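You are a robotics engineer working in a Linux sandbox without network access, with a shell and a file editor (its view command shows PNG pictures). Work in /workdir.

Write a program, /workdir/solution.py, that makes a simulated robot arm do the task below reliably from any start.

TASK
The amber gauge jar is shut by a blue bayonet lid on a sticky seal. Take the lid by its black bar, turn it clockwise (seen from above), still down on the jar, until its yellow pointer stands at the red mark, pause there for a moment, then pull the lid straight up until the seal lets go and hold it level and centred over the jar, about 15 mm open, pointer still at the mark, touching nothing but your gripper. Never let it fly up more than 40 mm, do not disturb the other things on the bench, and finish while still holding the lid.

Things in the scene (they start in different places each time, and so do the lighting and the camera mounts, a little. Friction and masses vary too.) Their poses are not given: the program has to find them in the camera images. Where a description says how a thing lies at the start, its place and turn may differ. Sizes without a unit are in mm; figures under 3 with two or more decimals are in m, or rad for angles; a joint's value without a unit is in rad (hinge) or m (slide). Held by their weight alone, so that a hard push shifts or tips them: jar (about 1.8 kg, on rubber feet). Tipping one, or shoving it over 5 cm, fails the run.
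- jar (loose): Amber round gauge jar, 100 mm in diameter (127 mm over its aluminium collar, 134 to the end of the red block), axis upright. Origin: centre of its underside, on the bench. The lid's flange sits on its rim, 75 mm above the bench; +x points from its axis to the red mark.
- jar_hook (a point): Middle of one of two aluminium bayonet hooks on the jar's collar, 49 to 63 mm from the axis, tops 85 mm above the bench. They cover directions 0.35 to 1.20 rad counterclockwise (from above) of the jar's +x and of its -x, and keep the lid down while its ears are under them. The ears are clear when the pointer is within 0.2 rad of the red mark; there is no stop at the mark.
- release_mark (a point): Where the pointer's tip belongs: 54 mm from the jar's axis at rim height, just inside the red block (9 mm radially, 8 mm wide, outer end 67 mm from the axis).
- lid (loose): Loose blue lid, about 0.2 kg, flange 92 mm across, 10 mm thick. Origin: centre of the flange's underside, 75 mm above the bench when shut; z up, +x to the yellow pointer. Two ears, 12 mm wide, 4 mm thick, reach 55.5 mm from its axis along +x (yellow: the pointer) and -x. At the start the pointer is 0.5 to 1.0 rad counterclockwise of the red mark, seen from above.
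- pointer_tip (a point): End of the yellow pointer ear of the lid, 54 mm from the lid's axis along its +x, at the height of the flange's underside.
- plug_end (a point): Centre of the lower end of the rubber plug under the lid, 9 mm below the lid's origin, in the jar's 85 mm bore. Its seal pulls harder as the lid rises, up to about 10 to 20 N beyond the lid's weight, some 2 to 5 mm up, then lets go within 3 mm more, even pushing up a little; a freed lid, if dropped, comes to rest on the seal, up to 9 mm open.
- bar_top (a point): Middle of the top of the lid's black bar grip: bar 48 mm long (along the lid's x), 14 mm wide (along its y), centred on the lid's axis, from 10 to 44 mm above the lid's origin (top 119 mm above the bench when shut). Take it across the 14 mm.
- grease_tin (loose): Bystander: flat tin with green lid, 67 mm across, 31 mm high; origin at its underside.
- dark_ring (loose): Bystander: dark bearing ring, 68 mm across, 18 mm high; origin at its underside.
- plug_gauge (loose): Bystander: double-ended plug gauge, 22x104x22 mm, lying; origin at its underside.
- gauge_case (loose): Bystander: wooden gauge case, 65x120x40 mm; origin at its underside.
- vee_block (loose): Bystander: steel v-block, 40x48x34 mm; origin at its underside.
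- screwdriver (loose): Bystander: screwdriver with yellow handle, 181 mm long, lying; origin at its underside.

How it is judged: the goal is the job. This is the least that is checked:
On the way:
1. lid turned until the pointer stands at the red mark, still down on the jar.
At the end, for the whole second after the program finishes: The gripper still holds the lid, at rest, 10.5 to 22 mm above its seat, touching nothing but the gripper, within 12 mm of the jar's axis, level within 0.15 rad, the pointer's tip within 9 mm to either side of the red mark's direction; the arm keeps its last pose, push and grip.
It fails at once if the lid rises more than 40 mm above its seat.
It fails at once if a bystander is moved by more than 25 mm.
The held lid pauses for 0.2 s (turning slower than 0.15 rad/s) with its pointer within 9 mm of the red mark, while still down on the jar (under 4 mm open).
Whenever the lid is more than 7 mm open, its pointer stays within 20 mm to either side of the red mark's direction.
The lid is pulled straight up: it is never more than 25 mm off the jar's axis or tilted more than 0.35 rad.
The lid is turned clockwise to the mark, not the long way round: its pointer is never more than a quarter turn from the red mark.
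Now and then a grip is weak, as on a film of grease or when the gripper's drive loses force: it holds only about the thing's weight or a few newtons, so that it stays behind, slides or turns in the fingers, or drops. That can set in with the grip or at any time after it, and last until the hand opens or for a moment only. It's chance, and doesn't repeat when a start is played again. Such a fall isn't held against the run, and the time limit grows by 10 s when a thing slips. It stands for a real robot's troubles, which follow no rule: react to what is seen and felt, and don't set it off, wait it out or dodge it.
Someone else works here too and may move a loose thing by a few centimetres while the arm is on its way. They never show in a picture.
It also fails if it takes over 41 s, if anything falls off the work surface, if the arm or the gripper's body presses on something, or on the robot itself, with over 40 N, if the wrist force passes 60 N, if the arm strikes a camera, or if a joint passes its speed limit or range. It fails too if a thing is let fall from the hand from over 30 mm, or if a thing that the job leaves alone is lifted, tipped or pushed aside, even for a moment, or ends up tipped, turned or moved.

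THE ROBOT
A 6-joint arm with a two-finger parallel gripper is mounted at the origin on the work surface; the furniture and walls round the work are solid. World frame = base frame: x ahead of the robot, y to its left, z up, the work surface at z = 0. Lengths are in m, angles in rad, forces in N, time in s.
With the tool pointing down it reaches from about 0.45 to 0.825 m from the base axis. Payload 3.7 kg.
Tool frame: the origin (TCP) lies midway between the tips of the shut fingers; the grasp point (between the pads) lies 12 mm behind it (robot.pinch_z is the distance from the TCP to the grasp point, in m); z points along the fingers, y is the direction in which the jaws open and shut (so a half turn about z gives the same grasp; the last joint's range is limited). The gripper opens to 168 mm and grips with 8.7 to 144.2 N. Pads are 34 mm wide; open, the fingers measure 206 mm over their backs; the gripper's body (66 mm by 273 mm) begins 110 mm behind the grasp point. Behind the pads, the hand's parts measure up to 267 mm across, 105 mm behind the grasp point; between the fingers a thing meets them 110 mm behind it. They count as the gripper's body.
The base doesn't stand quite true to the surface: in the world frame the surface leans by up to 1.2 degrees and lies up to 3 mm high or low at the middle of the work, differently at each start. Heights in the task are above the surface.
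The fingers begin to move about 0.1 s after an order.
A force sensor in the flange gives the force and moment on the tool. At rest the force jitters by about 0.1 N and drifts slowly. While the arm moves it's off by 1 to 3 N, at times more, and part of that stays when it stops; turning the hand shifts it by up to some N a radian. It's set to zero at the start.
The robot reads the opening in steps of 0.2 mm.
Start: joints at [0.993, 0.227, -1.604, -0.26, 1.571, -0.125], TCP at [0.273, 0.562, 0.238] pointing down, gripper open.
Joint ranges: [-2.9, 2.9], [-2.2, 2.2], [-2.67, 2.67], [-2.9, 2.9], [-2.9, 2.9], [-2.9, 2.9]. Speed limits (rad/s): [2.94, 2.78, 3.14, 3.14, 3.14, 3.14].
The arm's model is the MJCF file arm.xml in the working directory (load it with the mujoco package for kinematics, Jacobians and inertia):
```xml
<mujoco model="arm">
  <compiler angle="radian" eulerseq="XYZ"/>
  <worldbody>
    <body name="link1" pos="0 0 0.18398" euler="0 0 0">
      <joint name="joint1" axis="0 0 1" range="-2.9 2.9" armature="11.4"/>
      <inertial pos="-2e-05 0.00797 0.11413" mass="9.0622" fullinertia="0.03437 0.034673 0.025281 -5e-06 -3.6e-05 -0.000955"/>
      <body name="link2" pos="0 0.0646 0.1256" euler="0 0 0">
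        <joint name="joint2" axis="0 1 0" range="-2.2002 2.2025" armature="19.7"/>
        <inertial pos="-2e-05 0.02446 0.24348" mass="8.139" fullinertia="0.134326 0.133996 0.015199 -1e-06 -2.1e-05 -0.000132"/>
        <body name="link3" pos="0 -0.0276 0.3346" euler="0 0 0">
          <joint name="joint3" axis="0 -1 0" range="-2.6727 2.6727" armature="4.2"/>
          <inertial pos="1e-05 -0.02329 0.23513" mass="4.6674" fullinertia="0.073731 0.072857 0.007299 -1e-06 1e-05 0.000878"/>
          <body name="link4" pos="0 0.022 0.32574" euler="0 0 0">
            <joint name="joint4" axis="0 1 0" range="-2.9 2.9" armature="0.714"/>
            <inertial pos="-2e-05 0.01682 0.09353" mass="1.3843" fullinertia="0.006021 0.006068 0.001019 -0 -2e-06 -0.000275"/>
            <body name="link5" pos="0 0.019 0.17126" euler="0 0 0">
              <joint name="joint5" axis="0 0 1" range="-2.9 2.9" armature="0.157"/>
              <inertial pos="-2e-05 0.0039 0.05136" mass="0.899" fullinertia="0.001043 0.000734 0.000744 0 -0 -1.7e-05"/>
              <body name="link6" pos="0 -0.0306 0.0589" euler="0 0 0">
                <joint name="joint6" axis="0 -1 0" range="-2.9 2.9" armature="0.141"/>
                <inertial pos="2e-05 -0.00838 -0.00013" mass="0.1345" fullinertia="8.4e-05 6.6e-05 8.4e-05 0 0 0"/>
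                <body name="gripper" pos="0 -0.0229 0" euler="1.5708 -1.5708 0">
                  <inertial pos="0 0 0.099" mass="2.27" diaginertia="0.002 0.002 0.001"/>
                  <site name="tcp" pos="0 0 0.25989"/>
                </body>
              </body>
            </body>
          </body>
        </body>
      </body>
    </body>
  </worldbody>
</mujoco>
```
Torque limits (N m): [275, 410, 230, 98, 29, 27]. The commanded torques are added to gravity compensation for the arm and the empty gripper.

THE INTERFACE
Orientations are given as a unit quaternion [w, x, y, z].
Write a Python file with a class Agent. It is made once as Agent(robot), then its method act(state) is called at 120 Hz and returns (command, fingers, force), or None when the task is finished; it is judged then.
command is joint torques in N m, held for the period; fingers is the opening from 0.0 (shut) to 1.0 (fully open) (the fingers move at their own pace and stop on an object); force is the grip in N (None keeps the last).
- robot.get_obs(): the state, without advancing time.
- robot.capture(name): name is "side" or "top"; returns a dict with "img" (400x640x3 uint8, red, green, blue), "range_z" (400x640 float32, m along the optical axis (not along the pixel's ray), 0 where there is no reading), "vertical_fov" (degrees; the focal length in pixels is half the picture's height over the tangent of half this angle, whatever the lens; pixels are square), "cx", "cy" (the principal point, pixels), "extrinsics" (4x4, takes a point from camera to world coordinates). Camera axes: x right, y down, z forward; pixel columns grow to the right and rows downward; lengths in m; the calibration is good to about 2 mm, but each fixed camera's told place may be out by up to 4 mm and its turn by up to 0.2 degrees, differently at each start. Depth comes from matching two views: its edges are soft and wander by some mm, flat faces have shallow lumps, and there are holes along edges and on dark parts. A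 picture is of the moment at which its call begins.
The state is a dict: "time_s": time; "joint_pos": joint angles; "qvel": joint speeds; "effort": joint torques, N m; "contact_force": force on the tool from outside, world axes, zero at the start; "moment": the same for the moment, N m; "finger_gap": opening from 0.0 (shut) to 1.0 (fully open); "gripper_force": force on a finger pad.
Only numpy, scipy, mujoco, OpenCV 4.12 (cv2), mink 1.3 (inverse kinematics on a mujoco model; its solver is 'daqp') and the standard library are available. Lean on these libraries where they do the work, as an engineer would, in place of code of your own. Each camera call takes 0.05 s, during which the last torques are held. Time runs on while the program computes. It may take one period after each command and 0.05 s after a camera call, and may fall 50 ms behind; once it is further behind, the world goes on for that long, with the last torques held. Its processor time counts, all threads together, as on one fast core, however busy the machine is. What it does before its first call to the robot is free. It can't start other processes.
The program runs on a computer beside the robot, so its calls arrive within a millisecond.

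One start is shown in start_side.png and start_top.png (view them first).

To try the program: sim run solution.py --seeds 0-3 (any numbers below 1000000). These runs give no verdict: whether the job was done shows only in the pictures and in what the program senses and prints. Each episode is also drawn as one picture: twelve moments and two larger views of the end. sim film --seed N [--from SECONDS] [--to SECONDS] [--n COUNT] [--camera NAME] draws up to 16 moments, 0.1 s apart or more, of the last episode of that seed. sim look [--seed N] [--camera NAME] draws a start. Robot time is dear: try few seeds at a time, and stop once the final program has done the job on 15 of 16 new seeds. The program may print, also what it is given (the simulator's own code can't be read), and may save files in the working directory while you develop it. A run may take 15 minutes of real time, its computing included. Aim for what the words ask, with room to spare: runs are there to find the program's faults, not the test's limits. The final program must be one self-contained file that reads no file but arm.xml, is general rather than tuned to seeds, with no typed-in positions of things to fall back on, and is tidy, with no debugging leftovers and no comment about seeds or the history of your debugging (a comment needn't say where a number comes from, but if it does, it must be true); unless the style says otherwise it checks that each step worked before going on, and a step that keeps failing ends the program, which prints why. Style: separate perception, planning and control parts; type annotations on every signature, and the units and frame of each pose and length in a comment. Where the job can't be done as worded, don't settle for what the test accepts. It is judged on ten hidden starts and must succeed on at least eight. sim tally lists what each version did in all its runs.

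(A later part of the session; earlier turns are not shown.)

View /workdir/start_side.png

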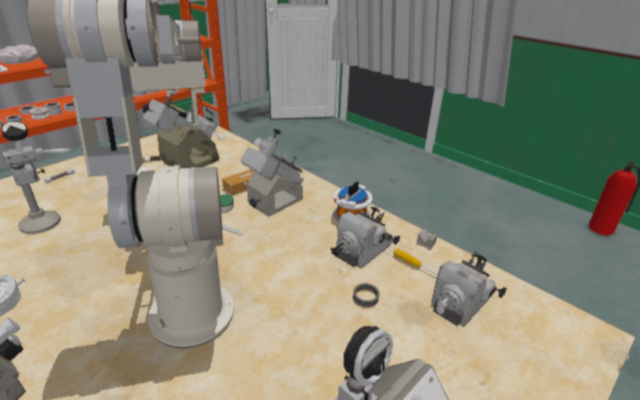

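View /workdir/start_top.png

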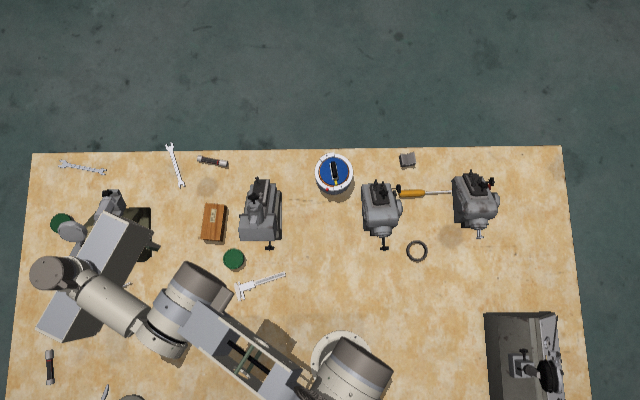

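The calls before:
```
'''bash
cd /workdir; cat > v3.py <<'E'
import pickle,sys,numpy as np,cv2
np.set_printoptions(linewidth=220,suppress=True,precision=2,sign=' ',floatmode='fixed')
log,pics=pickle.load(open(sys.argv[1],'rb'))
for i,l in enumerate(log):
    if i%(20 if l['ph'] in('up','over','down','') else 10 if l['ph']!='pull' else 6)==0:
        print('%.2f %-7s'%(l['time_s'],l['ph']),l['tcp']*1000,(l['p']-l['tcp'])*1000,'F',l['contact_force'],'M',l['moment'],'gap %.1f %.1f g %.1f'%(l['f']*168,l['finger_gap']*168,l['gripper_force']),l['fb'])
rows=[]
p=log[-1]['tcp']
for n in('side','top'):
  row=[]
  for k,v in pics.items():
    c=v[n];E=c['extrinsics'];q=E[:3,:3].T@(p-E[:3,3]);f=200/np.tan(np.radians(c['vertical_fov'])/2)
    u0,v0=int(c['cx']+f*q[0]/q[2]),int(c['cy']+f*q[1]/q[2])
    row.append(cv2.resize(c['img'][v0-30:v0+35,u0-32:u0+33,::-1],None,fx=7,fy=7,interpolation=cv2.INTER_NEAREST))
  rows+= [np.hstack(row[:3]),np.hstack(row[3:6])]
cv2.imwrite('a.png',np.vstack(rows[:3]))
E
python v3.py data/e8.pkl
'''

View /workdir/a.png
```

```text
0.00         [ 273.13  561.63  237.58] [ 0.00  0.00  0.00] F [ 0.00  0.00  0.00] M [ 0.01  0.00  0.00] gap 168.0 168.1 g 0.0 [   3.50 -159.87  -83.66  -15.93   -0.05   -0.01]
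0.27         [ 273.10  561.56  237.41] [ 0.03  0.06  0.17] F [-0.24  0.48 -0.14] M [-0.01  0.00  0.01] gap 168.0 168.1 g 0.0 [-0.32 -2.41  2.07  0.14 -0.01 -0.01]
0.43 up      [ 273.26  561.82  242.50] [-0.13 -0.19  0.60] F [ 0.23  0.63 -2.98] M [ 0.00 -0.01 -0.00] gap 55.4 166.2 g 0.0 [-0.82 -4.90  3.96  1.34 -0.01 -0.00]
0.60 up      [ 273.21  561.74  271.67] [-0.08 -0.12  1.90] F [ 0.71  0.68 -2.17] M [-0.02  0.01 -0.01] gap 55.4 143.5 g 0.0 [ 1.36 -3.41  3.62  1.65  0.03  0.01]
0.77 up      [ 273.15  561.65  310.34] [-0.02 -0.03  1.86] F [ 0.95  1.23  1.52] M [-0.01 -0.00  0.00] gap 55.4 117.7 g 0.0 [ 1.54 -6.71  4.50  1.47 -0.02  0.02]
0.93 up      [ 273.07  561.56  329.13] [ 0.06  0.06  0.40] F [-0.58  1.15  1.13] M [-0.02  0.01  0.01] gap 55.4 91.6 g 0.0 [ 0.72 -3.83  4.38  1.43  0.00  0.02]
1.10 over    [ 273.42  561.22  330.47] [ 0.21 -0.27 -0.47] F [-0.80  0.87 -0.10] M [ 0.07  0.09 -0.00] gap 55.4 65.6 g 0.0 [-3.13 -2.53 -6.04  1.32 -0.10 -0.35]
1.27 over    [ 279.30  552.43  330.02] [ 0.81 -0.41 -0.02] F [-1.12  1.96  0.46] M [ 0.15  0.12  0.00] gap 55.4 55.8 g 0.0 [-4.07 -8.06 -2.76 -1.59 -0.12 -0.32]
1.43 over    [ 296.89  528.69  330.01] [ 1.28 -1.56 -0.01] F [ 0.25  3.45 -1.13] M [ 0.18  0.13  0.02] gap 55.4 55.5 g 0.0 [-3.25 -5.64 -4.24 -1.23 -0.10 -0.36]
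1.60 over    [ 327.43  486.81  330.01] [ 1.86 -2.56 -0.01] F [-1.38  3.15 -1.05] M [ 0.17  0.09  0.00] gap 55.4 55.3 g 0.0 [-5.25 -5.75 -3.86 -1.28 -0.15 -0.39]
1.77 over    [ 369.38  429.07  329.98] [ 2.35 -3.30  0.02] F [-1.38  2.59 -0.33] M [ 0.12  0.10  0.01] gap 55.4 55.3 g 0.0 [-4.38 -7.15 -3.76 -1.33 -0.14 -0.41]
1.93 over    [ 418.92  360.94  330.01] [ 2.55 -3.70 -0.01] F [ 1.56  1.79 -0.86] M [ 0.04  0.02  0.00] gap 55.4 55.3 g 0.0 [-4.65 -4.44 -5.18 -0.60 -0.15 -0.44]
2.10 over    [ 470.33  289.45  329.65] [ 2.87 -3.49  0.35] F [ 0.60  1.08 -0.20] M [-0.05 -0.00  0.00] gap 55.4 55.3 g 0.0 [-4.82  8.84  5.01 -1.08 -0.16 -0.44]
2.27 over    [ 518.78  222.85  329.84] [ 2.49 -3.11  0.16] F [ 2.03 -0.32  0.57] M [-0.14 -0.08  0.01] gap 55.4 55.3 g 0.0 [-4.23  4.88  4.05 -0.70 -0.15 -0.41]
2.43 over    [ 559.32  167.89  330.30] [ 1.33 -2.42 -0.30] F [ 1.07 -0.75 -0.15] M [-0.16 -0.13  0.01] gap 55.4 55.3 g 0.0 [-3.88  9.96  3.99  1.36 -0.14 -0.37]
2.60 over    [ 586.97  129.34  330.10] [ 0.94 -1.43 -0.10] F [ 1.43  0.24 -0.37] M [-0.19 -0.13  0.00] gap 55.4 55.3 g 0.0 [-3.65  7.56  4.36  1.24 -0.11 -0.36]
2.77 over    [ 601.73  108.80  330.04] [ 0.43 -0.54 -0.04] F [ 1.02  0.22  0.72] M [-0.15 -0.11  0.01] gap 55.4 55.3 g 0.0 [-4.43  8.74  3.80  1.22 -0.12 -0.30]
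2.93 over    [ 606.08  102.82  330.03] [-0.02  0.07 -0.03] F [ 0.42  0.69  0.44] M [-0.08 -0.07  0.01] gap 55.4 55.3 g 0.0 [-3.87  4.34  4.38  1.04 -0.10 -0.28]
3.10 down    [ 605.95  102.66  329.23] [ 0.20  0.12 -0.35] F [-0.31  1.54  1.15] M [-0.01  0.02  0.01] gap 55.4 55.3 g 0.0 [-2.58  3.60 -5.83 -1.63 -0.09 -0.28]
3.27 down    [ 605.96  102.65  316.60] [ 0.18  0.13 -1.06] F [ 0.24  1.07  1.88] M [ 0.00  0.01  0.00] gap 55.4 55.3 g 0.0 [ 0.72  5.24 -4.08 -1.24 -0.03 -0.22]
3.43 down    [ 606.13  102.65  285.93] [ 0.01  0.13 -2.02] F [ 1.78  0.81  2.26] M [ 0.02 -0.03 -0.02] gap 55.4 55.3 g 0.0 [ 1.44  5.78 -5.41 -1.52 -0.01 -0.19]
3.60 down    [ 606.15  102.69  242.71] [-0.01  0.09 -2.32] F [ 1.21  0.49 -0.93] M [-0.00 -0.01 -0.01] gap 55.4 55.3 g 0.0 [ 3.75  6.16 -5.00 -1.59 -0.03 -0.11]
3.77 down    [ 606.15  102.76  199.57] [-0.01  0.02 -2.03] F [ 0.82  2.25 -1.39] M [ 0.02 -0.00  0.02] gap 55.4 55.3 g 0.0 [ 3.18  3.07 -4.39 -1.58 -0.00 -0.09]
3.93 down    [ 606.13  102.78  168.79] [ 0.01 -0.00 -1.18] F [ 0.71  1.42 -2.01] M [ 0.00 -0.02 -0.01] gap 55.4 55.3 g 0.0 [ 2.99  5.97 -3.66 -1.56 -0.01 -0.05]
4.10 down    [ 606.13  102.82  156.20] [ 0.01 -0.03 -0.18] F [ 0.95  1.64 -2.02] M [ 0.01 -0.01 -0.01] gap 55.4 55.3 g 0.0 [ 3.25  4.44 -3.21 -1.17  0.00 -0.00]
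4.27 down    [ 606.15  102.80  155.20] [-0.01 -0.02  0.12] F [ 0.90  1.13  0.02] M [ 0.01  0.00 -0.00] gap 55.4 55.3 g 0.0 [ 0.42  4.03 -3.49 -1.13 -0.05  0.04]
4.48 down    [ 606.14  102.81  155.18] [ 0.00 -0.03  0.14] F [ 0.70  1.34  0.14] M [ 0.00 -0.00  0.00] gap 55.4 55.3 g 0.0 [ 0.89 -3.11 -2.12 -0.86 -0.06  0.08]
4.70 down2   [ 606.14  102.80  155.20] [-0.00 -0.02  0.12] F [ 0.35  1.19  0.01] M [-0.00 -0.00  0.00] gap 55.4 55.3 g 0.0 [ 0.54 -2.43 -1.42 -0.53 -0.05  0.11]
4.78 down2   [ 606.13  102.82  154.83] [ 0.02 -0.04 -0.22] F [ 0.98  1.39  1.24] M [-0.01 -0.01 -0.00] gap 55.4 55.3 g 0.0 [-0.20  5.43 -3.81 -1.28 -0.07  0.14]
4.87 down2   [ 606.11  102.82  151.68] [ 0.04 -0.04 -0.53] F [ 1.55  0.90  1.54] M [ 0.01 -0.02 -0.00] gap 55.4 55.3 g 0.0 [-0.41  6.59 -3.66 -1.21 -0.06  0.16]
4.95 down2   [ 606.12  102.81  145.07] [ 0.03 -0.03 -0.85] F [ 1.02  0.22  0.74] M [-0.00 -0.00 -0.02] gap 55.4 55.3 g 0.0 [ 0.62  7.07 -4.51 -1.06 -0.03  0.16]
5.03 down2   [ 606.14  102.82  135.61] [-0.00 -0.04 -1.10] F [ 0.57  0.90  1.78] M [ 0.01  0.00 -0.00] gap 55.4 55.3 g 0.0 [-0.62  7.15 -5.02 -1.12 -0.05  0.19]
5.12 down2   [ 606.12  102.82  124.65] [ 0.02 -0.04 -1.15] F [ 1.43  1.35  0.83] M [ 0.01 -0.03 -0.01] gap 55.4 55.3 g 0.0 [-1.16  6.62 -3.96 -1.43 -0.10  0.21]
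5.20 down2   [ 606.12  102.81  114.09] [ 0.02 -0.03 -1.04] F [ 1.15  1.63 -0.57] M [ 0.01  0.01 -0.00] gap 55.4 55.3 g 0.0 [-1.27  6.59 -3.98 -1.28 -0.11  0.24]
5.28 down2   [ 606.15  102.81  105.70] [-0.01 -0.03 -0.83] F [ 0.67  0.97 -1.45] M [ 0.00 -0.00  0.00] gap 55.4 55.3 g 0.0 [-1.00  5.30 -3.51 -1.30 -0.10  0.24]
5.37 down2   [ 606.16  102.81  100.48] [-0.02 -0.03 -0.46] F [ 0.88  1.13 -0.16] M [ 0.01 -0.01  0.00] gap 55.4 55.3 g 0.0 [-2.43  6.22 -3.00 -1.26 -0.14  0.30]
5.45 down2   [ 606.16  102.82   98.52] [-0.02 -0.04 -0.13] F [ 0.43  0.24 -0.09] M [ 0.00  0.01 -0.00] gap 55.4 55.3 g 0.0 [-1.91  6.25 -3.94 -1.08 -0.11  0.32]
5.53 down2   [ 606.15  102.80   98.27] [-0.01 -0.02  0.05] F [ 1.02  0.74  0.86] M [ 0.00  0.01 -0.01] gap 55.4 55.3 g 0.0 [-2.36  3.92 -3.25 -0.98 -0.10  0.28]
5.62 down2   [ 606.14  102.81   98.21] [ 0.01 -0.03  0.11] F [ 0.64  0.85  0.45] M [-0.00 -0.02  0.00] gap 55.4 55.3 g 0.0 [-2.01  4.66 -3.33 -1.10 -0.12  0.28]
5.70 down2   [ 606.14  102.81   98.23] [-0.00 -0.03  0.10] F [ 0.76  0.87  0.58] M [ 0.01 -0.01  0.00] gap 55.4 55.3 g 0.0 [-2.21  6.24 -3.17 -0.85 -0.11  0.30]
5.78 down2   [ 606.13  102.81   98.21] [ 0.02 -0.03  0.11] F [ 0.77  0.76  0.45] M [ 0.01 -0.00  0.00] gap 55.4 55.3 g 0.0 [-2.09  1.71 -2.66 -0.88 -0.12  0.30]
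5.92 down2   [ 606.13  102.78   98.21] [ 0.01 -0.00  0.11] F [ 0.54  0.45  0.57] M [-0.00 -0.01  0.00] gap 55.4 55.3 g 0.0 [-2.16 -1.40 -1.39 -0.85 -0.09  0.29]
6.05 down2   [ 606.14  102.79   98.22] [ 0.01 -0.01  0.11] F [ 0.66  1.33  0.63] M [ 0.01 -0.00  0.01] gap 55.4 55.3 g 0.0 [-2.65 -2.67 -2.25 -0.59 -0.13  0.29]
6.13 close   [ 606.14  102.79   98.23] [-0.00 -0.01  0.10] F [ 0.82  1.11  0.75] M [ 0.01 -0.01 -0.00] gap 32.0 55.3 g 0.0 [-2.77 -3.68 -1.28 -0.71 -0.12  0.30]
6.22 close   [ 606.15  102.77   98.23] [-0.00  0.01  0.10] F [ 0.37  1.16  0.36] M [ 0.02 -0.00  0.00] gap 32.0 54.9 g 0.0 [-2.74 -4.03 -0.61 -0.63 -0.11  0.31]
6.30 close   [ 606.17  102.78   98.31] [-0.03  0.00  0.02] F [ 0.42  1.17  0.68] M [ 0.02 -0.02  0.01] gap 32.0 45.7 g 0.0 [-1.46 -5.61 -0.52 -0.38 -0.11  0.33]
6.38 close   [ 606.16  102.78   98.30] [-0.02 -0.00  0.02] F [-0.04  1.30  0.28] M [ 0.01  0.00  0.01] gap 32.0 35.3 g 0.0 [-3.43 -5.89 -0.04 -0.41 -0.13  0.28]
6.47 close   [ 606.17  102.77   98.31] [-0.03  0.01  0.01] F [ 0.21  1.44  0.46] M [ 0.00 -0.01  0.00] gap 32.0 32.6 g 0.0 [-0.17 -4.62  0.05 -0.26 -0.07  0.27]
6.55 close   [ 606.17  102.77   98.32] [-0.03  0.01  0.01] F [ 0.48  1.33  0.44] M [ 0.01 -0.00  0.01] gap 32.0 32.2 g 0.0 [-1.80 -8.24  0.13 -0.08 -0.12  0.25]
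6.63 close   [ 606.19  102.77   98.34] [-0.04  0.01 -0.01] F [ 0.56  1.48  0.56] M [ 0.02 -0.02  0.00] gap 31.4 32.0 g 0.0 [-2.32 -3.54  0.37  0.14 -0.13  0.27]
6.72 close   [ 606.18  102.77   98.35] [-0.04  0.01 -0.03] F [ 0.42  1.22  0.35] M [ 0.01 -0.00  0.00] gap 30.4 32.0 g 0.0 [-2.00 -3.86  0.38  0.30 -0.14  0.26]
6.80 close   [ 606.18  102.77   98.34] [-0.03  0.01 -0.01] F [ 0.37  1.39  0.19] M [ 0.01  0.00  0.00] gap 29.4 31.2 g 0.0 [-1.75 -2.28  0.59  0.38 -0.10  0.25]
6.88 close   [ 606.19  102.76   98.36] [-0.05  0.02 -0.03] F [ 0.38  1.70  0.53] M [ 0.00  0.00  0.01] gap 28.4 30.3 g 0.0 [-1.36 -3.24  0.64  0.63 -0.13  0.24]
6.97 close   [ 606.18  102.76   98.34] [-0.04  0.02 -0.02] F [ 0.76  1.26  0.82] M [ 0.00 -0.00  0.01] gap 27.4 29.3 g 0.0 [-1.03 -4.13  1.12  0.61 -0.13  0.22]
7.05 close   [ 606.19  102.77   98.36] [-0.05  0.01 -0.04] F [ 0.63  1.08  0.23] M [ 0.01 -0.00  0.01] gap 26.4 28.3 g 0.0 [ 0.45 -5.07  1.36  0.76 -0.07  0.22]
7.13 close   [ 606.18  102.76   98.34] [-0.03  0.02 -0.02] F [ 0.52  1.37  0.77] M [ 0.02 -0.01  0.00] gap 25.4 27.3 g 0.0 [-0.15 -1.83  2.00  0.94 -0.10  0.22]
7.22 close   [ 606.19  102.76   98.36] [-0.04  0.02 -0.03] F [ 0.60  1.82  0.77] M [ 0.01 -0.01  0.01] gap 24.4 26.2 g 0.0 [-0.77 -1.48  1.85  1.07 -0.09  0.21]
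7.30 close   [ 606.18  102.77   98.35] [-0.04  0.02 -0.02] F [ 0.78  1.19  0.28] M [-0.01 -0.11  0.00] gap 23.4 25.2 g 0.2 [-0.99 -2.02  2.43  1.20 -0.12  0.22]
7.38 close   [ 606.22  102.76   98.39] [-0.05  0.02 -0.06] F [ 1.78  1.45  0.44] M [ 0.03 -0.37 -0.01] gap 22.4 24.2 g 0.7 [ 0.46  0.59  2.10  1.53 -0.08  0.21]
7.47 close   [ 606.36  102.77   98.51] [-0.10  0.03 -0.19] F [ 2.35  1.33  0.71] M [ 0.06 -0.55 -0.01] gap 21.4 23.4 g 0.9 [ 1.03  6.73  3.09  1.81 -0.10  0.20]
7.55 close   [ 606.61  102.79   98.61] [-0.21  0.05 -0.28] F [ 3.33  1.74  1.06] M [ 0.14 -0.87 -0.02] gap 20.4 22.3 g 1.5 [ 1.30  5.90  1.17  2.42 -0.06  0.21]
7.63 close   [ 606.92  102.81   98.62] [-0.28  0.08 -0.30] F [ 4.62  2.12  1.61] M [ 0.17 -1.08 -0.03] gap 19.4 21.3 g 1.8 [ 3.58  6.19  0.65  2.78 -0.04  0.23]
7.72 close   [ 607.22  102.82   98.60] [-0.27  0.11 -0.27] F [ 5.25  1.66  2.46] M [ 0.12 -1.17 -0.04] gap 18.4 20.3 g 1.9 [ 3.84  7.24  0.29  2.87 -0.04  0.22]
7.80 close   [ 607.47  102.89   98.48] [-0.15  0.06 -0.15] F [ 5.05  1.51  2.91] M [ 0.10 -1.17 -0.05] gap 17.4 19.3 g 2.0 [ 2.76  8.55 -0.35  2.98 -0.08  0.25]
7.88 close   [ 607.79  102.92   98.44] [-0.10  0.04 -0.11] F [ 5.58  0.78  2.62] M [-0.01 -1.25 -0.06] gap 16.4 18.2 g 2.2 [ 4.30  7.95  0.03  2.94 -0.04  0.25]
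7.97 close   [ 608.15  102.95   98.40] [-0.06 -0.04 -0.08] F [ 6.39 -0.05  2.85] M [-0.10 -1.29 -0.06] gap 15.4 17.4 g 2.3 [ 3.01  5.92  0.08  3.16 -0.07  0.23]
8.05 close   [ 608.52  102.94   98.38] [ 0.00 -0.10 -0.05] F [ 5.70  0.17  3.37] M [-0.22 -1.32 -0.06] gap 14.4 16.4 g 2.4 [-0.70  7.31 -0.25  3.30 -0.02  0.17]
8.13 close   [ 608.95  102.85   98.39] [-0.00 -0.10 -0.06] F [ 6.01 -0.00  3.32] M [-0.27 -1.35 -0.06] gap 13.4 15.4 g 2.5 [-3.26  8.49 -0.88  3.38 -0.02  0.12]
8.22 close   [ 609.37  102.73   98.36] [ 0.01 -0.04 -0.04] F [ 5.97  0.71  2.90] M [-0.18 -1.28 -0.08] gap 12.4 14.3 g 3.4 [-1.74  7.08 -0.18  3.27  0.07  0.07]
8.30 close   [ 609.62  102.70   98.33] [ 0.05 -0.02 -0.01] F [ 2.77  0.95  6.28] M [-0.03 -0.47 -0.07] gap 11.4 14.1 g 10.0 [-1.93  9.44  0.07  2.98  0.09  0.04]
8.38 close   [ 609.74  102.64   98.32] [ 0.07  0.04  0.01] F [ 1.72  1.34  7.64] M [ 0.05 -0.22 -0.05] gap 10.4 14.1 g 10.0 [-3.87  9.53 -0.76  3.04  0.11 -0.00]
8.47 close   [ 609.85  102.62   98.33] [ 0.03  0.06 -0.01] F [ 1.38  1.03  7.44] M [ 0.01 -0.13 -0.02] gap 9.4 14.1 g 10.0 [-3.63  7.49 -0.20  2.94  0.16 -0.06]
8.55 close   [ 609.91  102.60   98.32] [ 0.02  0.10  0.00] F [ 1.32  1.58  8.02] M [ 0.07 -0.10 -0.03] gap 8.4 14.1 g 10.0 [-2.79  9.16 -0.01  2.76  0.20 -0.06]
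8.63 squeeze [ 609.95  102.62   98.36] [-0.02  0.08 -0.04] F [  0.30   1.19  10.02] M [ 0.10  0.37  0.03] gap 0.0 13.7 g 69.9 [-1.30  9.30 -0.95  2.86  0.21 -0.13]
8.72 squeeze [ 609.94  102.63   98.35] [-0.01  0.07 -0.02] F [ 0.49  1.27  9.82] M [ 0.13  0.35  0.02] gap 0.0 13.7 g 69.9 [-2.04 10.62 -1.38  2.90  0.24 -0.19]
8.80 squeeze [ 609.96  102.63   98.36] [-0.03  0.07 -0.04] F [  0.45   1.32  10.11] M [ 0.12  0.34  0.03] gap 0.0 13.7 g 69.9 [-2.91 11.01 -1.27  2.88  0.25 -0.23]
8.88 squeeze [ 609.97  102.62   98.36] [-0.04  0.08 -0.03] F [  0.59   1.09  10.92] M [ 0.08  0.32  0.03] gap 0.0 13.7 g 69.9 [-3.02  5.71 -1.17  2.62  0.29 -0.25]
8.97 squeeze [ 609.95  102.63   98.33] [-0.02  0.07 -0.01] F [  0.73   0.85  10.99] M [ 0.02  0.34  0.03] gap 0.0 13.7 g 69.9 [-1.19 10.07 -1.87  2.73  0.35 -0.32]
9.05 squeeze [ 609.96  102.62   98.34] [-0.03  0.07 -0.02] F [  0.74   0.89  11.00] M [ 0.03  0.32  0.00] gap 0.0 13.7 g 69.9 [-0.17 10.67 -1.85  2.67  0.36 -0.29]
9.13 squeeze [ 609.95  102.62   98.33] [-0.02  0.08 -0.01] F [  0.64   0.84  10.83] M [-0.00  0.32  0.00] gap 0.0 13.7 g 69.9 [-2.10  9.51 -2.35  2.63  0.35 -0.31]
9.22 squeeze [ 609.95  102.63   98.33] [-0.01  0.07 -0.00] F [  0.82   0.75  11.08] M [-0.01  0.32  0.01] gap 0.0 13.7 g 69.9 [-2.53 10.90 -2.35  2.75  0.39 -0.33]
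9.30 squeeze [ 609.95  102.63   98.34] [-0.01  0.06 -0.01] F [  0.79   0.77  11.17] M [-0.03  0.32 -0.02] gap 0.0 13.7 g 69.9 [-1.47 11.72 -2.82  2.77  0.38 -0.32]
9.38 squeeze [ 609.95  102.64   98.33] [-0.01  0.06 -0.01] F [  0.37   0.50  11.01] M [-0.06  0.31 -0.02] gap 0.0 13.7 g 69.9 [-1.53  9.82 -2.56  2.53  0.39 -0.32]
9.47 squeeze [ 609.96  102.64   98.35] [-0.02  0.04 -0.03] F [  0.87   0.67  11.09] M [-0.06  0.31 -0.02] gap 0.0 13.7 g 69.9 [-1.82 10.18 -3.27  2.58  0.44 -0.33]
9.55 squeeze [ 609.96  102.64   98.36] [-0.02  0.04 -0.03] F [  0.84   0.75  11.11] M [-0.06  0.31 -0.02] gap 0.0 13.7 g 69.9 [-1.15  9.27 -3.63  2.51  0.44 -0.34]
9.68 squeeze [ 609.95  102.63   98.33] [-0.01  0.05 -0.01] F [  0.52   0.75  11.04] M [-0.06  0.30 -0.02] gap 0.0 13.7 g 69.9 [ 0.47 11.29 -3.16  2.53  0.51 -0.33]
9.82 squeeze [ 609.96  102.64   98.35] [-0.02  0.04 -0.02] F [  0.76   0.67  11.19] M [-0.12  0.28 -0.01] gap 0.0 13.7 g 69.9 [-0.42 10.95 -3.68  2.49  0.51 -0.36]
9.90 turn    [ 609.96  102.63   98.33] [-0.01  0.05 -0.01] F [  0.73   0.38  11.31] M [-0.10  0.27 -0.02] gap 0.0 13.7 g 69.9 [-0.16 11.22 -4.38  2.50  0.51 -0.32]
9.98 turn    [ 609.95  102.64   98.33] [ 0.01  0.03 -0.01] F [  0.79   0.83  11.35] M [-0.10  0.28 -0.02] gap 0.0 13.7 g 69.9 [-1.05  9.84 -4.45  2.53  0.53 -0.10]
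10.07 turn    [ 609.97  102.65   98.35] [ 0.00 -0.01 -0.02] F [  1.00   0.50  11.25] M [-0.16  0.25  0.03] gap 0.0 13.7 g 69.9 [-1.13 12.96 -4.38  2.48  0.54  0.38]
10.15 turn    [ 609.98  102.59   98.34] [ 0.04 -0.01 -0.01] F [ 2.41 -0.45 12.69] M [-0.37  0.00  0.12] gap 0.0 13.7 g 69.9 [-2.10 12.41 -2.43  2.36  0.54  0.46]
10.23 turn    [ 610.10  102.43   98.32] [ 0.05  0.02  0.00] F [ 1.85 -1.65 12.59] M [-0.60  0.16  0.15] gap 0.0 13.7 g 69.9 [-1.76 13.91 -2.19  2.50  0.59  0.46]
10.32 turn    [ 610.26  102.20   98.34] [ 0.01  0.04 -0.01] F [ 2.23 -2.18 12.65] M [-0.77  0.09  0.17] gap 0.0 13.7 g 69.9 [-2.06 10.34 -2.07  2.57  0.60  0.48]
< truncated lines 94-95 >
...p 0.0 13.7 g 69.9 [-1.52 11.91 -1.92  3.21  0.69  0.49]
10.57 turn    [ 610.68  101.58   98.34] [-0.07  0.01 -0.02] F [ 1.18 -1.62 10.24] M [-0.75  0.17  0.15] gap 0.0 13.7 g 69.9 [ 0.25  4.57 -1.48  3.33  0.68  0.48]
10.65 turn    [ 610.76  101.35   98.33] [-0.05  0.02 -0.00] F [ 1.30 -1.81 10.42] M [-0.76  0.17  0.14] gap 0.0 13.7 g 69.9 [-1.38  9.81 -1.95  3.34  0.72  0.48]
10.73 turn    [ 610.82  101.09   98.33] [-0.03  0.04 -0.01] F [ 1.90 -2.30 10.88] M [-0.79  0.06  0.14] gap 0.0 13.7 g 69.9 [ 0.14  9.58 -1.27  3.43  0.75  0.50]
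10.82 turn    [ 610.90  100.86   98.35] [-0.04  0.04 -0.03] F [ 1.69 -1.21 10.43] M [-0.77 -0.03  0.16] gap 0.0 13.7 g 69.9 [-1.97  7.54 -1.53  3.49  0.77  0.52]
10.90 turn    [ 611.02  100.64   98.36] [-0.06  0.07 -0.04] F [ 2.05 -1.60 10.18] M [-0.69 -0.14  0.17] gap 0.0 13.7 g 69.9 [-0.20 12.60 -2.90  3.70  0.80  0.54]
10.98 turn    [ 611.13  100.48   98.37] [-0.07  0.02 -0.05] F [ 2.05 -1.92  9.90] M [-0.73 -0.29  0.20] gap 0.0 13.7 g 69.9 [-2.74 11.00 -1.71  3.57  0.80  0.55]
11.07 turn    [ 611.24  100.30   98.38] [-0.05  0.00 -0.05] F [ 2.23 -1.64  9.85] M [-0.63 -0.50  0.21] gap 0.0 13.7 g 69.9 [-1.19 10.27 -1.95  3.89  0.84  0.57]
11.15 turn    [ 611.39  100.09   98.41] [-0.08  0.02 -0.08] F [ 2.92 -2.12  9.20] M [-0.57 -0.62  0.20] gap 0.0 13.7 g 69.9 [-0.21 10.38 -2.62  3.88  0.85  0.56]
11.23 turn    [ 611.54   99.92   98.41] [-0.10 -0.00 -0.08] F [ 1.65 -1.65  9.76] M [-0.53 -0.59  0.21] gap 0.0 13.7 g 69.9 [ 0.15 12.85 -2.94  4.18  0.90  0.56]
11.32 turn    [ 611.67   99.74   98.42] [-0.10  0.00 -0.10] F [  2.48   0.02  10.80] M [-0.48 -0.63  0.22] gap 0.0 13.7 g 69.9 [-2.11 12.12 -3.03  4.52  0.89  0.56]
11.40 turn    [ 611.78   99.59   98.40] [-0.08  0.02 -0.08] F [ 1.92 -1.14 11.48] M [-0.48 -0.59  0.23] gap 0.0 13.7 g 69.9 [-3.06 10.57 -3.33  4.34  0.89  0.56]
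11.48 turn    [ 611.92   99.42   98.42] [-0.10  0.01 -0.09] F [ 1.74 -1.25 11.04] M [-0.49 -0.59  0.23] gap 0.0 13.7 g 69.9 [-3.47 14.06 -4.13  4.62  0.90  0.58]
11.57 turn    [ 612.02   99.32   98.42] [-0.09 -0.06 -0.10] F [ 2.11 -1.00 11.43] M [-0.49 -0.72  0.23] gap 0.0 13.7 g 69.9 [-2.39 12.23 -2.92  4.46  0.87  0.56]
11.65 turn    [ 612.13   99.17   98.45] [-0.13 -0.04 -0.13] F [ 1.86 -1.61 12.09] M [-0.48 -0.73  0.22] gap 0.0 13.7 g 69.9 [-2.92 13.03 -4.50  4.79  0.83  0.57]
11.73 turn    [ 612.20   99.04   98.43] [-0.12 -0.08 -0.11] F [ 2.18 -0.96 11.96] M [-0.44 -0.77  0.24] gap 0.0 13.7 g 69.9 [-3.70 13.46 -5.18  5.22  0.72  0.57]
11.82 turn    [ 612.30   98.95   98.46] [-0.13 -0.11 -0.14] F [ 1.61 -1.35 12.72] M [-0.42 -0.87  0.24] gap 0.0 13.7 g 69.9 [-2.00 15.86 -5.08  5.13  0.76  0.57]
11.90 turn    [ 612.35   98.83   98.43] [-0.10 -0.13 -0.10] F [ 1.56 -0.49 13.94] M [-0.37 -0.74  0.22] gap 0.0 13.7 g 69.9 [-1.46 13.70 -4.76  5.15  0.72  0.55]
11.98 turn    [ 612.43   98.73   98.43] [-0.11 -0.15 -0.10] F [ 1.47 -0.93 14.45] M [-0.35 -0.66  0.22] gap 0.0 13.7 g 69.9 [-2.68 12.71 -5.31  5.29  0.64  0.53]
12.07 turn    [ 612.50   98.62   98.44] [-0.10 -0.15 -0.11] F [ 1.65 -0.86 15.37] M [-0.23 -0.72  0.22] gap 0.0 13.7 g 69.9 [-2.14 16.06 -5.85  5.41  0.57  0.52]
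12.15 turn    [ 612.55   98.53   98.43] [-0.09 -0.15 -0.10] F [ 1.31 -0.11 15.34] M [-0.24 -0.69  0.22] gap 0.0 13.7 g 69.9 [-2.19 15.08 -5.35  5.39  0.50  0.51]
12.23 turn    [ 612.58   98.49   98.40] [-0.08 -0.15 -0.08] F [  0.49   0.81  16.22] M [-0.16 -0.56  0.21] gap 0.0 13.7 g 69.9 [-3.91 16.16 -5.91  5.60  0.43  0.49]
12.32 turn    [ 612.58   98.46   98.39] [-0.07 -0.13 -0.07] F [  0.78   0.64  16.77] M [-0.10 -0.61  0.20] gap 0.0 13.7 g 69.9 [-3.76 15.05 -6.70  5.70  0.36  0.51]
12.40 pause   [ 612.59   98.45   98.38] [-0.07 -0.14 -0.05] F [  0.77   0.52  17.60] M [-0.06 -0.57  0.21] gap 0.0 13.7 g 69.9 [-3.03 16.07 -6.88  5.83  0.32  0.47]
12.48 pause   [ 612.58   98.44   98.37] [-0.06 -0.13 -0.04] F [  0.77   0.83  18.16] M [-0.03 -0.62  0.21] gap 0.0 13.7 g 69.9 [-3.06 17.82 -7.00  5.91  0.24  0.44]
12.57 pause   [ 612.59   98.46   98.38] [-0.06 -0.16 -0.05] F [  0.81   1.01  18.31] M [-0.00 -0.57  0.21] gap 0.0 13.7 g 69.9 [-5.32 17.64 -7.61  6.00  0.14  0.44]
12.65 pause   [ 612.60   98.46   98.38] [-0.07 -0.15 -0.06] F [  0.64   1.41  18.43] M [ 0.03 -0.53  0.19] gap 0.0 13.7 g 69.9 [-3.82 16.78 -7.87  6.04  0.10  0.39]
12.73 pause   [ 612.59   98.44   98.37] [-0.06 -0.14 -0.05] F [  0.75   1.20  18.68] M [ 0.04 -0.60  0.20] gap 0.0 13.7 g 69.9 [-1.95 14.32 -7.06  5.93  0.06  0.38]
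12.82 pause   [ 612.60   98.45   98.38] [-0.06 -0.14 -0.05] F [  1.06   1.37  18.76] M [ 0.04 -0.60  0.20] gap 0.0 13.7 g 69.9 [-2.90 13.82 -7.34  5.99 -0.03  0.35]
12.90 pause   [ 612.59   98.46   98.36] [-0.05 -0.15 -0.04] F [  1.00   1.65  18.83] M [ 0.07 -0.60  0.19] gap 0.0 13.7 g 69.9 [-2.80 14.17 -7.88  6.08 -0.09  0.31]
12.98 pause   [ 612.58   98.45   98.35] [-0.03 -0.14 -0.02] F [  1.26   1.48  18.75] M [ 0.06 -0.67  0.20] gap 0.0 13.7 g 69.9 [-2.77 15.63 -6.99  6.21 -0.15  0.33]
13.07 pause   [ 612.60   98.46   98.38] [-0.03 -0.13 -0.06] F [  1.19   1.30  18.98] M [ 0.07 -0.66  0.20] gap 0.0 13.7 g 69.9 [-0.97 19.31 -7.73  6.13 -0.21  0.29]
13.20 pause   [ 612.58   98.46   98.36] [-0.02 -0.13 -0.03] F [  1.29   1.20  19.83] M [ 0.11 -0.79  0.20] gap 0.0 13.7 g 69.9 [-2.24 17.18 -8.07  6.19 -0.30  0.28]
13.33 pause   [ 612.57   98.44   98.32] [-0.00 -0.11  0.00] F [  1.40   1.76  20.36] M [ 0.11 -0.79  0.20] gap 0.0 13.7 g 69.9 [-0.31 15.48 -8.07  6.07 -0.33  0.25]
13.40 pull    [ 612.57   98.44   98.33] [ 0.00 -0.12 -0.00] F [  1.26   1.46  20.21] M [ 0.10 -0.72  0.20] gap 0.0 13.7 g 69.9 [-1.13 16.15 -8.00  6.04 -0.39  0.26]
13.45 pull    [ 612.59   98.45   98.35] [-0.02 -0.12 -0.03] F [  1.45   1.22  19.98] M [ 0.10 -0.73  0.21] gap 0.0 13.7 g 69.9 [-1.23 17.03 -8.46  6.18 -0.44  0.24]
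13.50 pull    [ 612.58   98.44   98.34] [-0.01 -0.12  0.00] F [  1.17   1.47  20.14] M [ 0.11 -0.73  0.21] gap 0.0 13.7 g 69.9 [-0.79 15.47 -8.14  6.15 -0.49  0.22]
13.55 pull    [ 612.60   98.45   98.36] [-0.03 -0.12  0.01] F [  1.44   1.54  19.92] M [ 0.11 -0.73  0.20] gap 0.0 13.7 g 69.9 [ 0.67 15.02 -8.79  6.26 -0.48  0.22]
13.60 pull    [ 612.60   98.44   98.35] [-0.03 -0.12  0.07] F [  1.13   1.76  19.96] M [ 0.16 -0.67  0.20] gap 0.0 13.7 g 69.9 [-1.42  7.95 -8.14  6.34 -0.56  0.20]
13.65 pull    [ 612.59   98.44   98.36] [-0.02 -0.11  0.14] F [  1.73   1.86  19.95] M [ 0.16 -0.78  0.20] gap 0.0 13.7 g 69.9 [-1.37  5.49 -7.26  6.39 -0.57  0.18]
13.70 pull    [ 612.55   98.43   98.38] [ 0.02 -0.11  0.22] F [  2.03   1.79  17.25] M [ 0.21 -1.03  0.20] gap 0.0 13.7 g 69.9 [-1.23  4.45 -7.21  6.22 -0.62  0.17]
13.75 pull    [ 612.48   98.42   98.45] [ 0.09 -0.09  0.29] F [  3.17   1.94  13.91] M [ 0.31 -1.45  0.18] gap 0.0 13.7 g 69.9 [-0.61  1.05 -6.38  5.87 -0.64  0.14]
13.80 pull    [ 612.28   98.42   98.48] [ 0.29 -0.10  0.42] F [  3.16   2.26  10.75] M [ 0.48 -1.41  0.14] gap 0.0 13.7 g 69.8 [-1.27  0.53 -3.93  5.12 -0.69  0.13]
13.85 pull    [ 612.10   98.42   98.55] [ 0.46 -0.10  0.55] F [ 3.26  2.53  6.73] M [ 0.52 -1.62  0.13] gap 0.0 13.7 g 69.8 [-0.96  0.60 -4.03  4.68 -0.72  0.11]
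13.90 pull    [ 611.94   98.43   98.65] [ 0.63 -0.10  0.69] F [ 3.40  2.46  2.23] M [ 0.57 -1.89  0.12] gap 0.0 13.7 g 69.8 [ 0.06 -2.45 -1.51  3.80 -0.76  0.13]
13.95 pull    [ 611.72   98.43   98.73] [ 0.85 -0.10  0.89] F [ 2.82  2.15 -2.28] M [ 0.70 -1.95  0.08] gap 0.0 13.7 g 69.8 [ 0.27 -4.43  0.58  2.82 -0.80  0.12]
14.00 pull    [ 611.52   98.40   98.86] [ 1.05 -0.08  1.07] F [ 2.80  2.29 -6.55] M [ 0.85 -1.91  0.05] gap 0.0 13.7 g 69.8 [-1.02 -7.43  3.78  1.57 -0.87  0.09]
14.05 pull    [ 611.41   98.41   99.14] [ 1.16 -0.09  1.13] F [ 2.04  2.34 -8.66] M [ 0.91 -1.74  0.02] gap 0.0 13.7 g 69.8 [-1.06 -7.99  4.15  1.12 -0.90  0.07]
14.10 pull    [ 611.33   98.40   99.44] [ 1.24 -0.07  1.21] F [ -0.07   2.08 -11.54] M [ 0.78 -1.35  0.00] gap 0.0 13.7 g 69.8 [ -0.20 -10.59   6.42   0.01  -0.93   0.08]
14.15 pull    [ 611.28   98.39   99.82] [ 1.29 -0.06  1.24] F [ -0.26   1.26 -13.27] M [ 0.70 -1.08 -0.01] gap 0.0 13.7 g 69.8 [  0.67 -12.43   8.55  -0.89  -0.95   0.08]
14.20 pull    [ 611.37   98.39  100.35] [ 1.20 -0.06  1.15] F [ -0.77   1.54 -14.87] M [ 0.66 -0.88 -0.01] gap 0.0 13.7 g 69.8 [ -0.20 -10.76   8.90  -1.13  -0.98   0.04]
14.25 pull    [ 611.53   98.37  100.99] [ 1.04 -0.04  0.98] F [ -1.44   0.57 -15.92] M [ 0.50 -0.76  0.01] gap 0.0 13.7 g 69.8 [  1.88 -14.41  10.46  -1.90  -0.87   0.00]
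14.30 pull    [ 611.62   98.20  101.55] [ 0.95  0.12  0.91] F [ -2.95  -0.02 -17.88] M [ 0.37 -0.39  0.02] gap 0.0 13.7 g 69.8 [  0.34 -14.75  11.13  -2.37  -0.69   0.00]
14.35 pull    [ 611.72   98.10  102.14] [ 0.85  0.22  0.84] F [ -3.23  -0.22 -18.06] M [ 0.35 -0.17  0.01] gap 0.0 13.7 g 69.8 [  1.02 -17.28  12.11  -2.98  -0.70  -0.01]
14.40 pull    [ 611.84   98.07  102.81] [ 0.72  0.25  0.71] F [ -4.36  -0.02 -18.13] M [ 0.27  0.03  0.03] gap 0.0 13.7 g 69.8 [  1.60 -16.15  12.87  -3.10  -0.63  -0.01]
14.45 pull    [ 612.02   98.11  103.52] [ 0.55  0.21  0.55] F [ -4.58   0.67 -18.60] M [ 0.45  0.05  0.04] gap 0.0 13.7 g 69.8 [  1.54 -15.68  13.01  -2.89  -0.60  -0.03]
14.50 pull    [ 612.22   98.08  104.23] [ 0.35  0.24  0.40] F [ -3.84   0.40 -18.22] M [ 0.40 -0.10  0.06] gap 0.0 13.7 g 69.8 [  3.17 -13.90  12.30  -2.63  -0.55  -0.04]
14.55 pull    [ 612.68   97.94  105.23] [-0.11  0.39 -0.02] F [-6.08 -3.22 -5.08] M [-0.85  0.60  0.03] gap 0.0 13.7 g 69.8 [  4.32 -10.57   7.73  -0.62   0.42  -0.08]
14.60 pull    [ 613.51   97.67  106.58] [-0.95  0.66 -0.80] F [-1.95 -0.14 -2.20] M [-0.01 -0.07  0.01] gap 0.0 13.7 g 69.8 [ 3.12 -4.63  3.32  1.34  0.13 -0.08]
14.65 pull    [ 613.72   97.68  107.33] [-1.15  0.64 -0.97] F [-2.99 -0.95 -1.84] M [-0.02 -0.01  0.01] gap 0.0 13.7 g 69.8 [ 3.50 -5.45  3.67  1.03  0.27 -0.10]
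14.70 pull    [ 613.49   97.70  107.67] [-0.92  0.62 -0.73] F [-2.56 -0.65 -2.35] M [-0.03  0.02  0.00] gap 0.0 13.7 g 69.8 [ 3.86 -8.31  4.38  0.67  0.39 -0.10]
14.75 pull    [ 613.18   97.81  107.97] [-0.61  0.52 -0.45] F [-2.98 -1.06 -2.50] M [-0.02  0.05  0.00] gap 0.0 13.7 g 69.8 [ 3.01 -7.39  4.66  0.67  0.36 -0.09]
14.80 pull    [ 612.96   97.96  108.34] [-0.40  0.36 -0.26] F [-3.30 -0.54 -2.74] M [ 0.01  0.04 -0.00] gap 0.0 13.7 g 69.8 [ 3.46 -7.27  4.47  0.66  0.36 -0.13]
14.85 pull    [ 612.81   98.08  108.76] [-0.25  0.24 -0.13] F [-3.38 -0.26 -2.29] M [-0.01  0.04  0.02] gap 0.0 13.7 g 69.8 [ 2.42 -9.18  5.58  0.49  0.34 -0.13]
14.90 pull    [ 612.73   98.18  109.22] [-0.16  0.15 -0.05] F [-3.43 -0.10 -2.77] M [-0.02  0.03  0.01] gap 0.0 13.7 g 69.8 [ 2.49 -4.66  4.62  0.76  0.35 -0.16]
14.95 pull    [ 612.64   98.24  109.65] [-0.08  0.08  0.03] F [-3.52 -0.61 -2.63] M [-0.02  0.02  0.00] gap 0.0 13.7 g 69.8 [ 0.32 -7.16  4.71  0.55  0.31 -0.17]
15.00 pull    [ 612.58   98.28  110.11] [-0.02  0.04  0.07] F [-2.98 -1.48 -2.52] M [-0.03  0.02 -0.01] gap 0.0 13.7 g 69.8 [ 1.46 -6.73  5.54  0.48  0.31 -0.19]
15.05 pull    [ 612.58   98.30  110.57] [-0.01  0.03  0.08] F [-3.90 -0.50 -3.04] M [ 0.00  0.04  0.00] gap 0.0 13.7 g 69.8 [ 2.34 -7.21  5.06  0.59  0.40 -0.20]
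15.10 pull    [ 612.59   98.32  111.05] [-0.02  0.01  0.04] F [-3.18 -2.13 -2.00] M [-0.00 -0.01 -0.01] gap 0.0 13.7 g 69.8 [ 2.09 -5.60  3.97  0.77  0.36 -0.22]
15.15 pull    [ 612.58   98.33  111.45] [-0.01 -0.00  0.05] F [-3.71 -1.96 -2.38] M [-0.03  0.03 -0.01] gap 0.0 13.7 g 69.8 [ 2.53 -9.41  5.12  0.57  0.36 -0.24]
15.20 pull    [ 612.57   98.33  111.80] [ 0.00 -0.01  0.08] F [-3.20 -1.47 -3.17] M [-0.02  0.06 -0.00] gap 0.0 13.7 g 69.8 [ 2.31 -8.78  4.31  0.56  0.36 -0.26]
15.25 pull    [ 612.56   98.33  112.16] [ 0.00 -0.01  0.06] F [-3.04 -0.81 -3.50] M [-0.02  0.03  0.00] gap 0.0 13.7 g 69.8 [ 1.94 -6.10  5.46  0.51  0.36 -0.24]
15.30 pull    [ 612.58   98.33  112.48] [-0.01 -0.01  0.05] F [-3.66 -0.66 -3.44] M [-0.01  0.02 -0.01] gap 0.0 13.7 g 69.8 [ 0.47 -6.54  4.04  0.71  0.34 -0.26]
15.35 pull    [ 612.56   98.33  112.77] [ 0.00 -0.01  0.04] F [-2.85 -1.09 -2.79] M [-0.02  0.03 -0.00] gap 0.0 13.7 g 69.8 [ 2.19 -5.39  4.38  0.81  0.36 -0.26]
15.40 pull    [ 612.53   98.32  112.97] [ 0.04  0.00  0.07] F [-2.79 -0.85 -2.85] M [-0.02  0.02  0.00] gap 0.0 13.7 g 69.8 [ 1.02 -7.94  4.26  0.58  0.35 -0.30]
15.45 pull    [ 612.53   98.33  113.17] [ 0.04 -0.01  0.07] F [-2.82 -1.47 -2.75] M [-0.03  0.03 -0.00] gap 0.0 13.7 g 69.8 [ 1.31 -6.56  5.06  0.50  0.36 -0.30]
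15.50 pull    [ 612.54   98.33  113.36] [ 0.03 -0.01  0.05] F [-2.74 -1.38 -2.88] M [-0.01  0.03 -0.01] gap 0.0 13.7 g 69.8 [ 1.52 -5.29  3.40  0.80  0.38 -0.28]
15.55 pull    [ 612.60   98.34  113.58] [-0.03 -0.02 -0.03] F [-3.10 -1.11 -2.84] M [-0.01  0.03  0.00] gap 0.0 13.7 g 69.8 [ 0.55 -6.15  4.43  0.83  0.36 -0.29]
15.60 pull    [ 612.59   98.32  113.67] [-0.02  0.00 -0.02] F [-3.26 -1.42 -3.34] M [-0.02  0.04 -0.00] gap 0.0 13.7 g 69.8 [ 0.98 -6.03  5.41  0.69  0.34 -0.26]
15.65 pull    [ 612.58   98.33  113.74] [-0.02 -0.01 -0.01] F [-3.20 -1.28 -3.27] M [-0.02  0.02 -0.00] gap 0.0 13.7 g 69.8 [ 1.42 -7.61  4.26  0.66  0.38 -0.28]
15.70 pull    [ 612.58   98.35  113.80] [-0.01 -0.02 -0.03] F [-3.34 -1.63 -3.06] M [-0.02  0.03  0.00] gap 0.0 13.7 g 69.8 [ 0.56 -5.40  4.50  0.69  0.36 -0.27]
15.75 pull    [ 612.56   98.34  113.79] [ 0.01 -0.01  0.02] F [-3.80 -0.93 -3.35] M [-0.01  0.04 -0.00] gap 0.0 13.7 g 69.8 [ 1.00 -8.16  4.80  0.59  0.36 -0.28]
15.80 pull    [ 612.56   98.33  113.81] [ 0.01 -0.00  0.01] F [-3.15 -1.01 -3.31] M [-0.01  0.01  0.00] gap 0.0 13.7 g 69.8 [-0.95 -5.75  5.57  0.53  0.32 -0.28]
15.85 pull    [ 612.57   98.33  113.85] [-0.00 -0.00 -0.02] F [-3.37 -0.77 -2.91] M [-0.00  0.03 -0.01] gap 0.0 13.7 g 69.8 [ 0.89 -3.94  4.20  0.58  0.39 -0.28]
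15.92 hold    [ 612.58   98.34  113.86] [-0.02 -0.01 -0.04] F [-3.69 -0.69 -3.19] M [-0.03  0.04 -0.00] gap 0.0 13.7 g 69.8 [ 0.88 -6.14  3.89  0.58  0.34 -0.30]
16.00 hold    [ 612.58   98.34  113.87] [-0.02 -0.01 -0.04] F [-3.92 -1.15 -3.27] M [-0.02  0.03  0.01] gap 0.0 13.7 g 69.8 [ 0.14 -4.94  3.93  0.64  0.35 -0.30]
16.08 hold    [ 612.58   98.35  113.85] [-0.01 -0.02 -0.03] F [-3.71 -1.06 -3.14] M [-0.02  0.04  0.00] gap 0.0 13.7 g 69.8 [-0.27 -5.60  4.11  0.52  0.35 -0.28]
16.17 hold    [ 612.58   98.35  113.86] [-0.02 -0.02 -0.03] F [-3.71 -1.01 -2.96] M [-0.02  0.03  0.00] gap 0.0 13.7 g 69.8 [-0.60 -3.67  3.48  0.62  0.33 -0.30]
16.25 hold    [ 612.58   98.33  113.85] [-0.01 -0.00 -0.02] F [-3.96 -1.14 -3.14] M [-0.01  0.04 -0.00] gap 0.0 13.7 g 69.8 [ 1.15 -1.76  3.25  0.77  0.37 -0.26]
16.33 hold    [ 612.58   98.35  113.86] [-0.02 -0.02 -0.03] F [-3.82 -0.92 -3.00] M [-0.01  0.04 -0.00] gap 0.0 13.7 g 69.8 [ 0.10 -2.26  3.04  0.57  0.39 -0.27]
16.47 hold    [ 612.57   98.33  113.84] [-0.00 -0.01 -0.01] F [-3.85 -0.98 -2.90] M [-0.01  0.04 -0.00] gap 0.0 13.7 g 69.8 [-0.82 -4.06  3.12  0.62  0.36 -0.27]
16.60 hold    [ 612.58   98.35  113.85] [-0.01 -0.02 -0.03] F [-3.94 -1.02 -3.20] M [-0.01  0.04  0.01] gap 0.0 13.7 g 69.8 [-0.72 -3.04  3.79  0.51  0.37 -0.27]
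```

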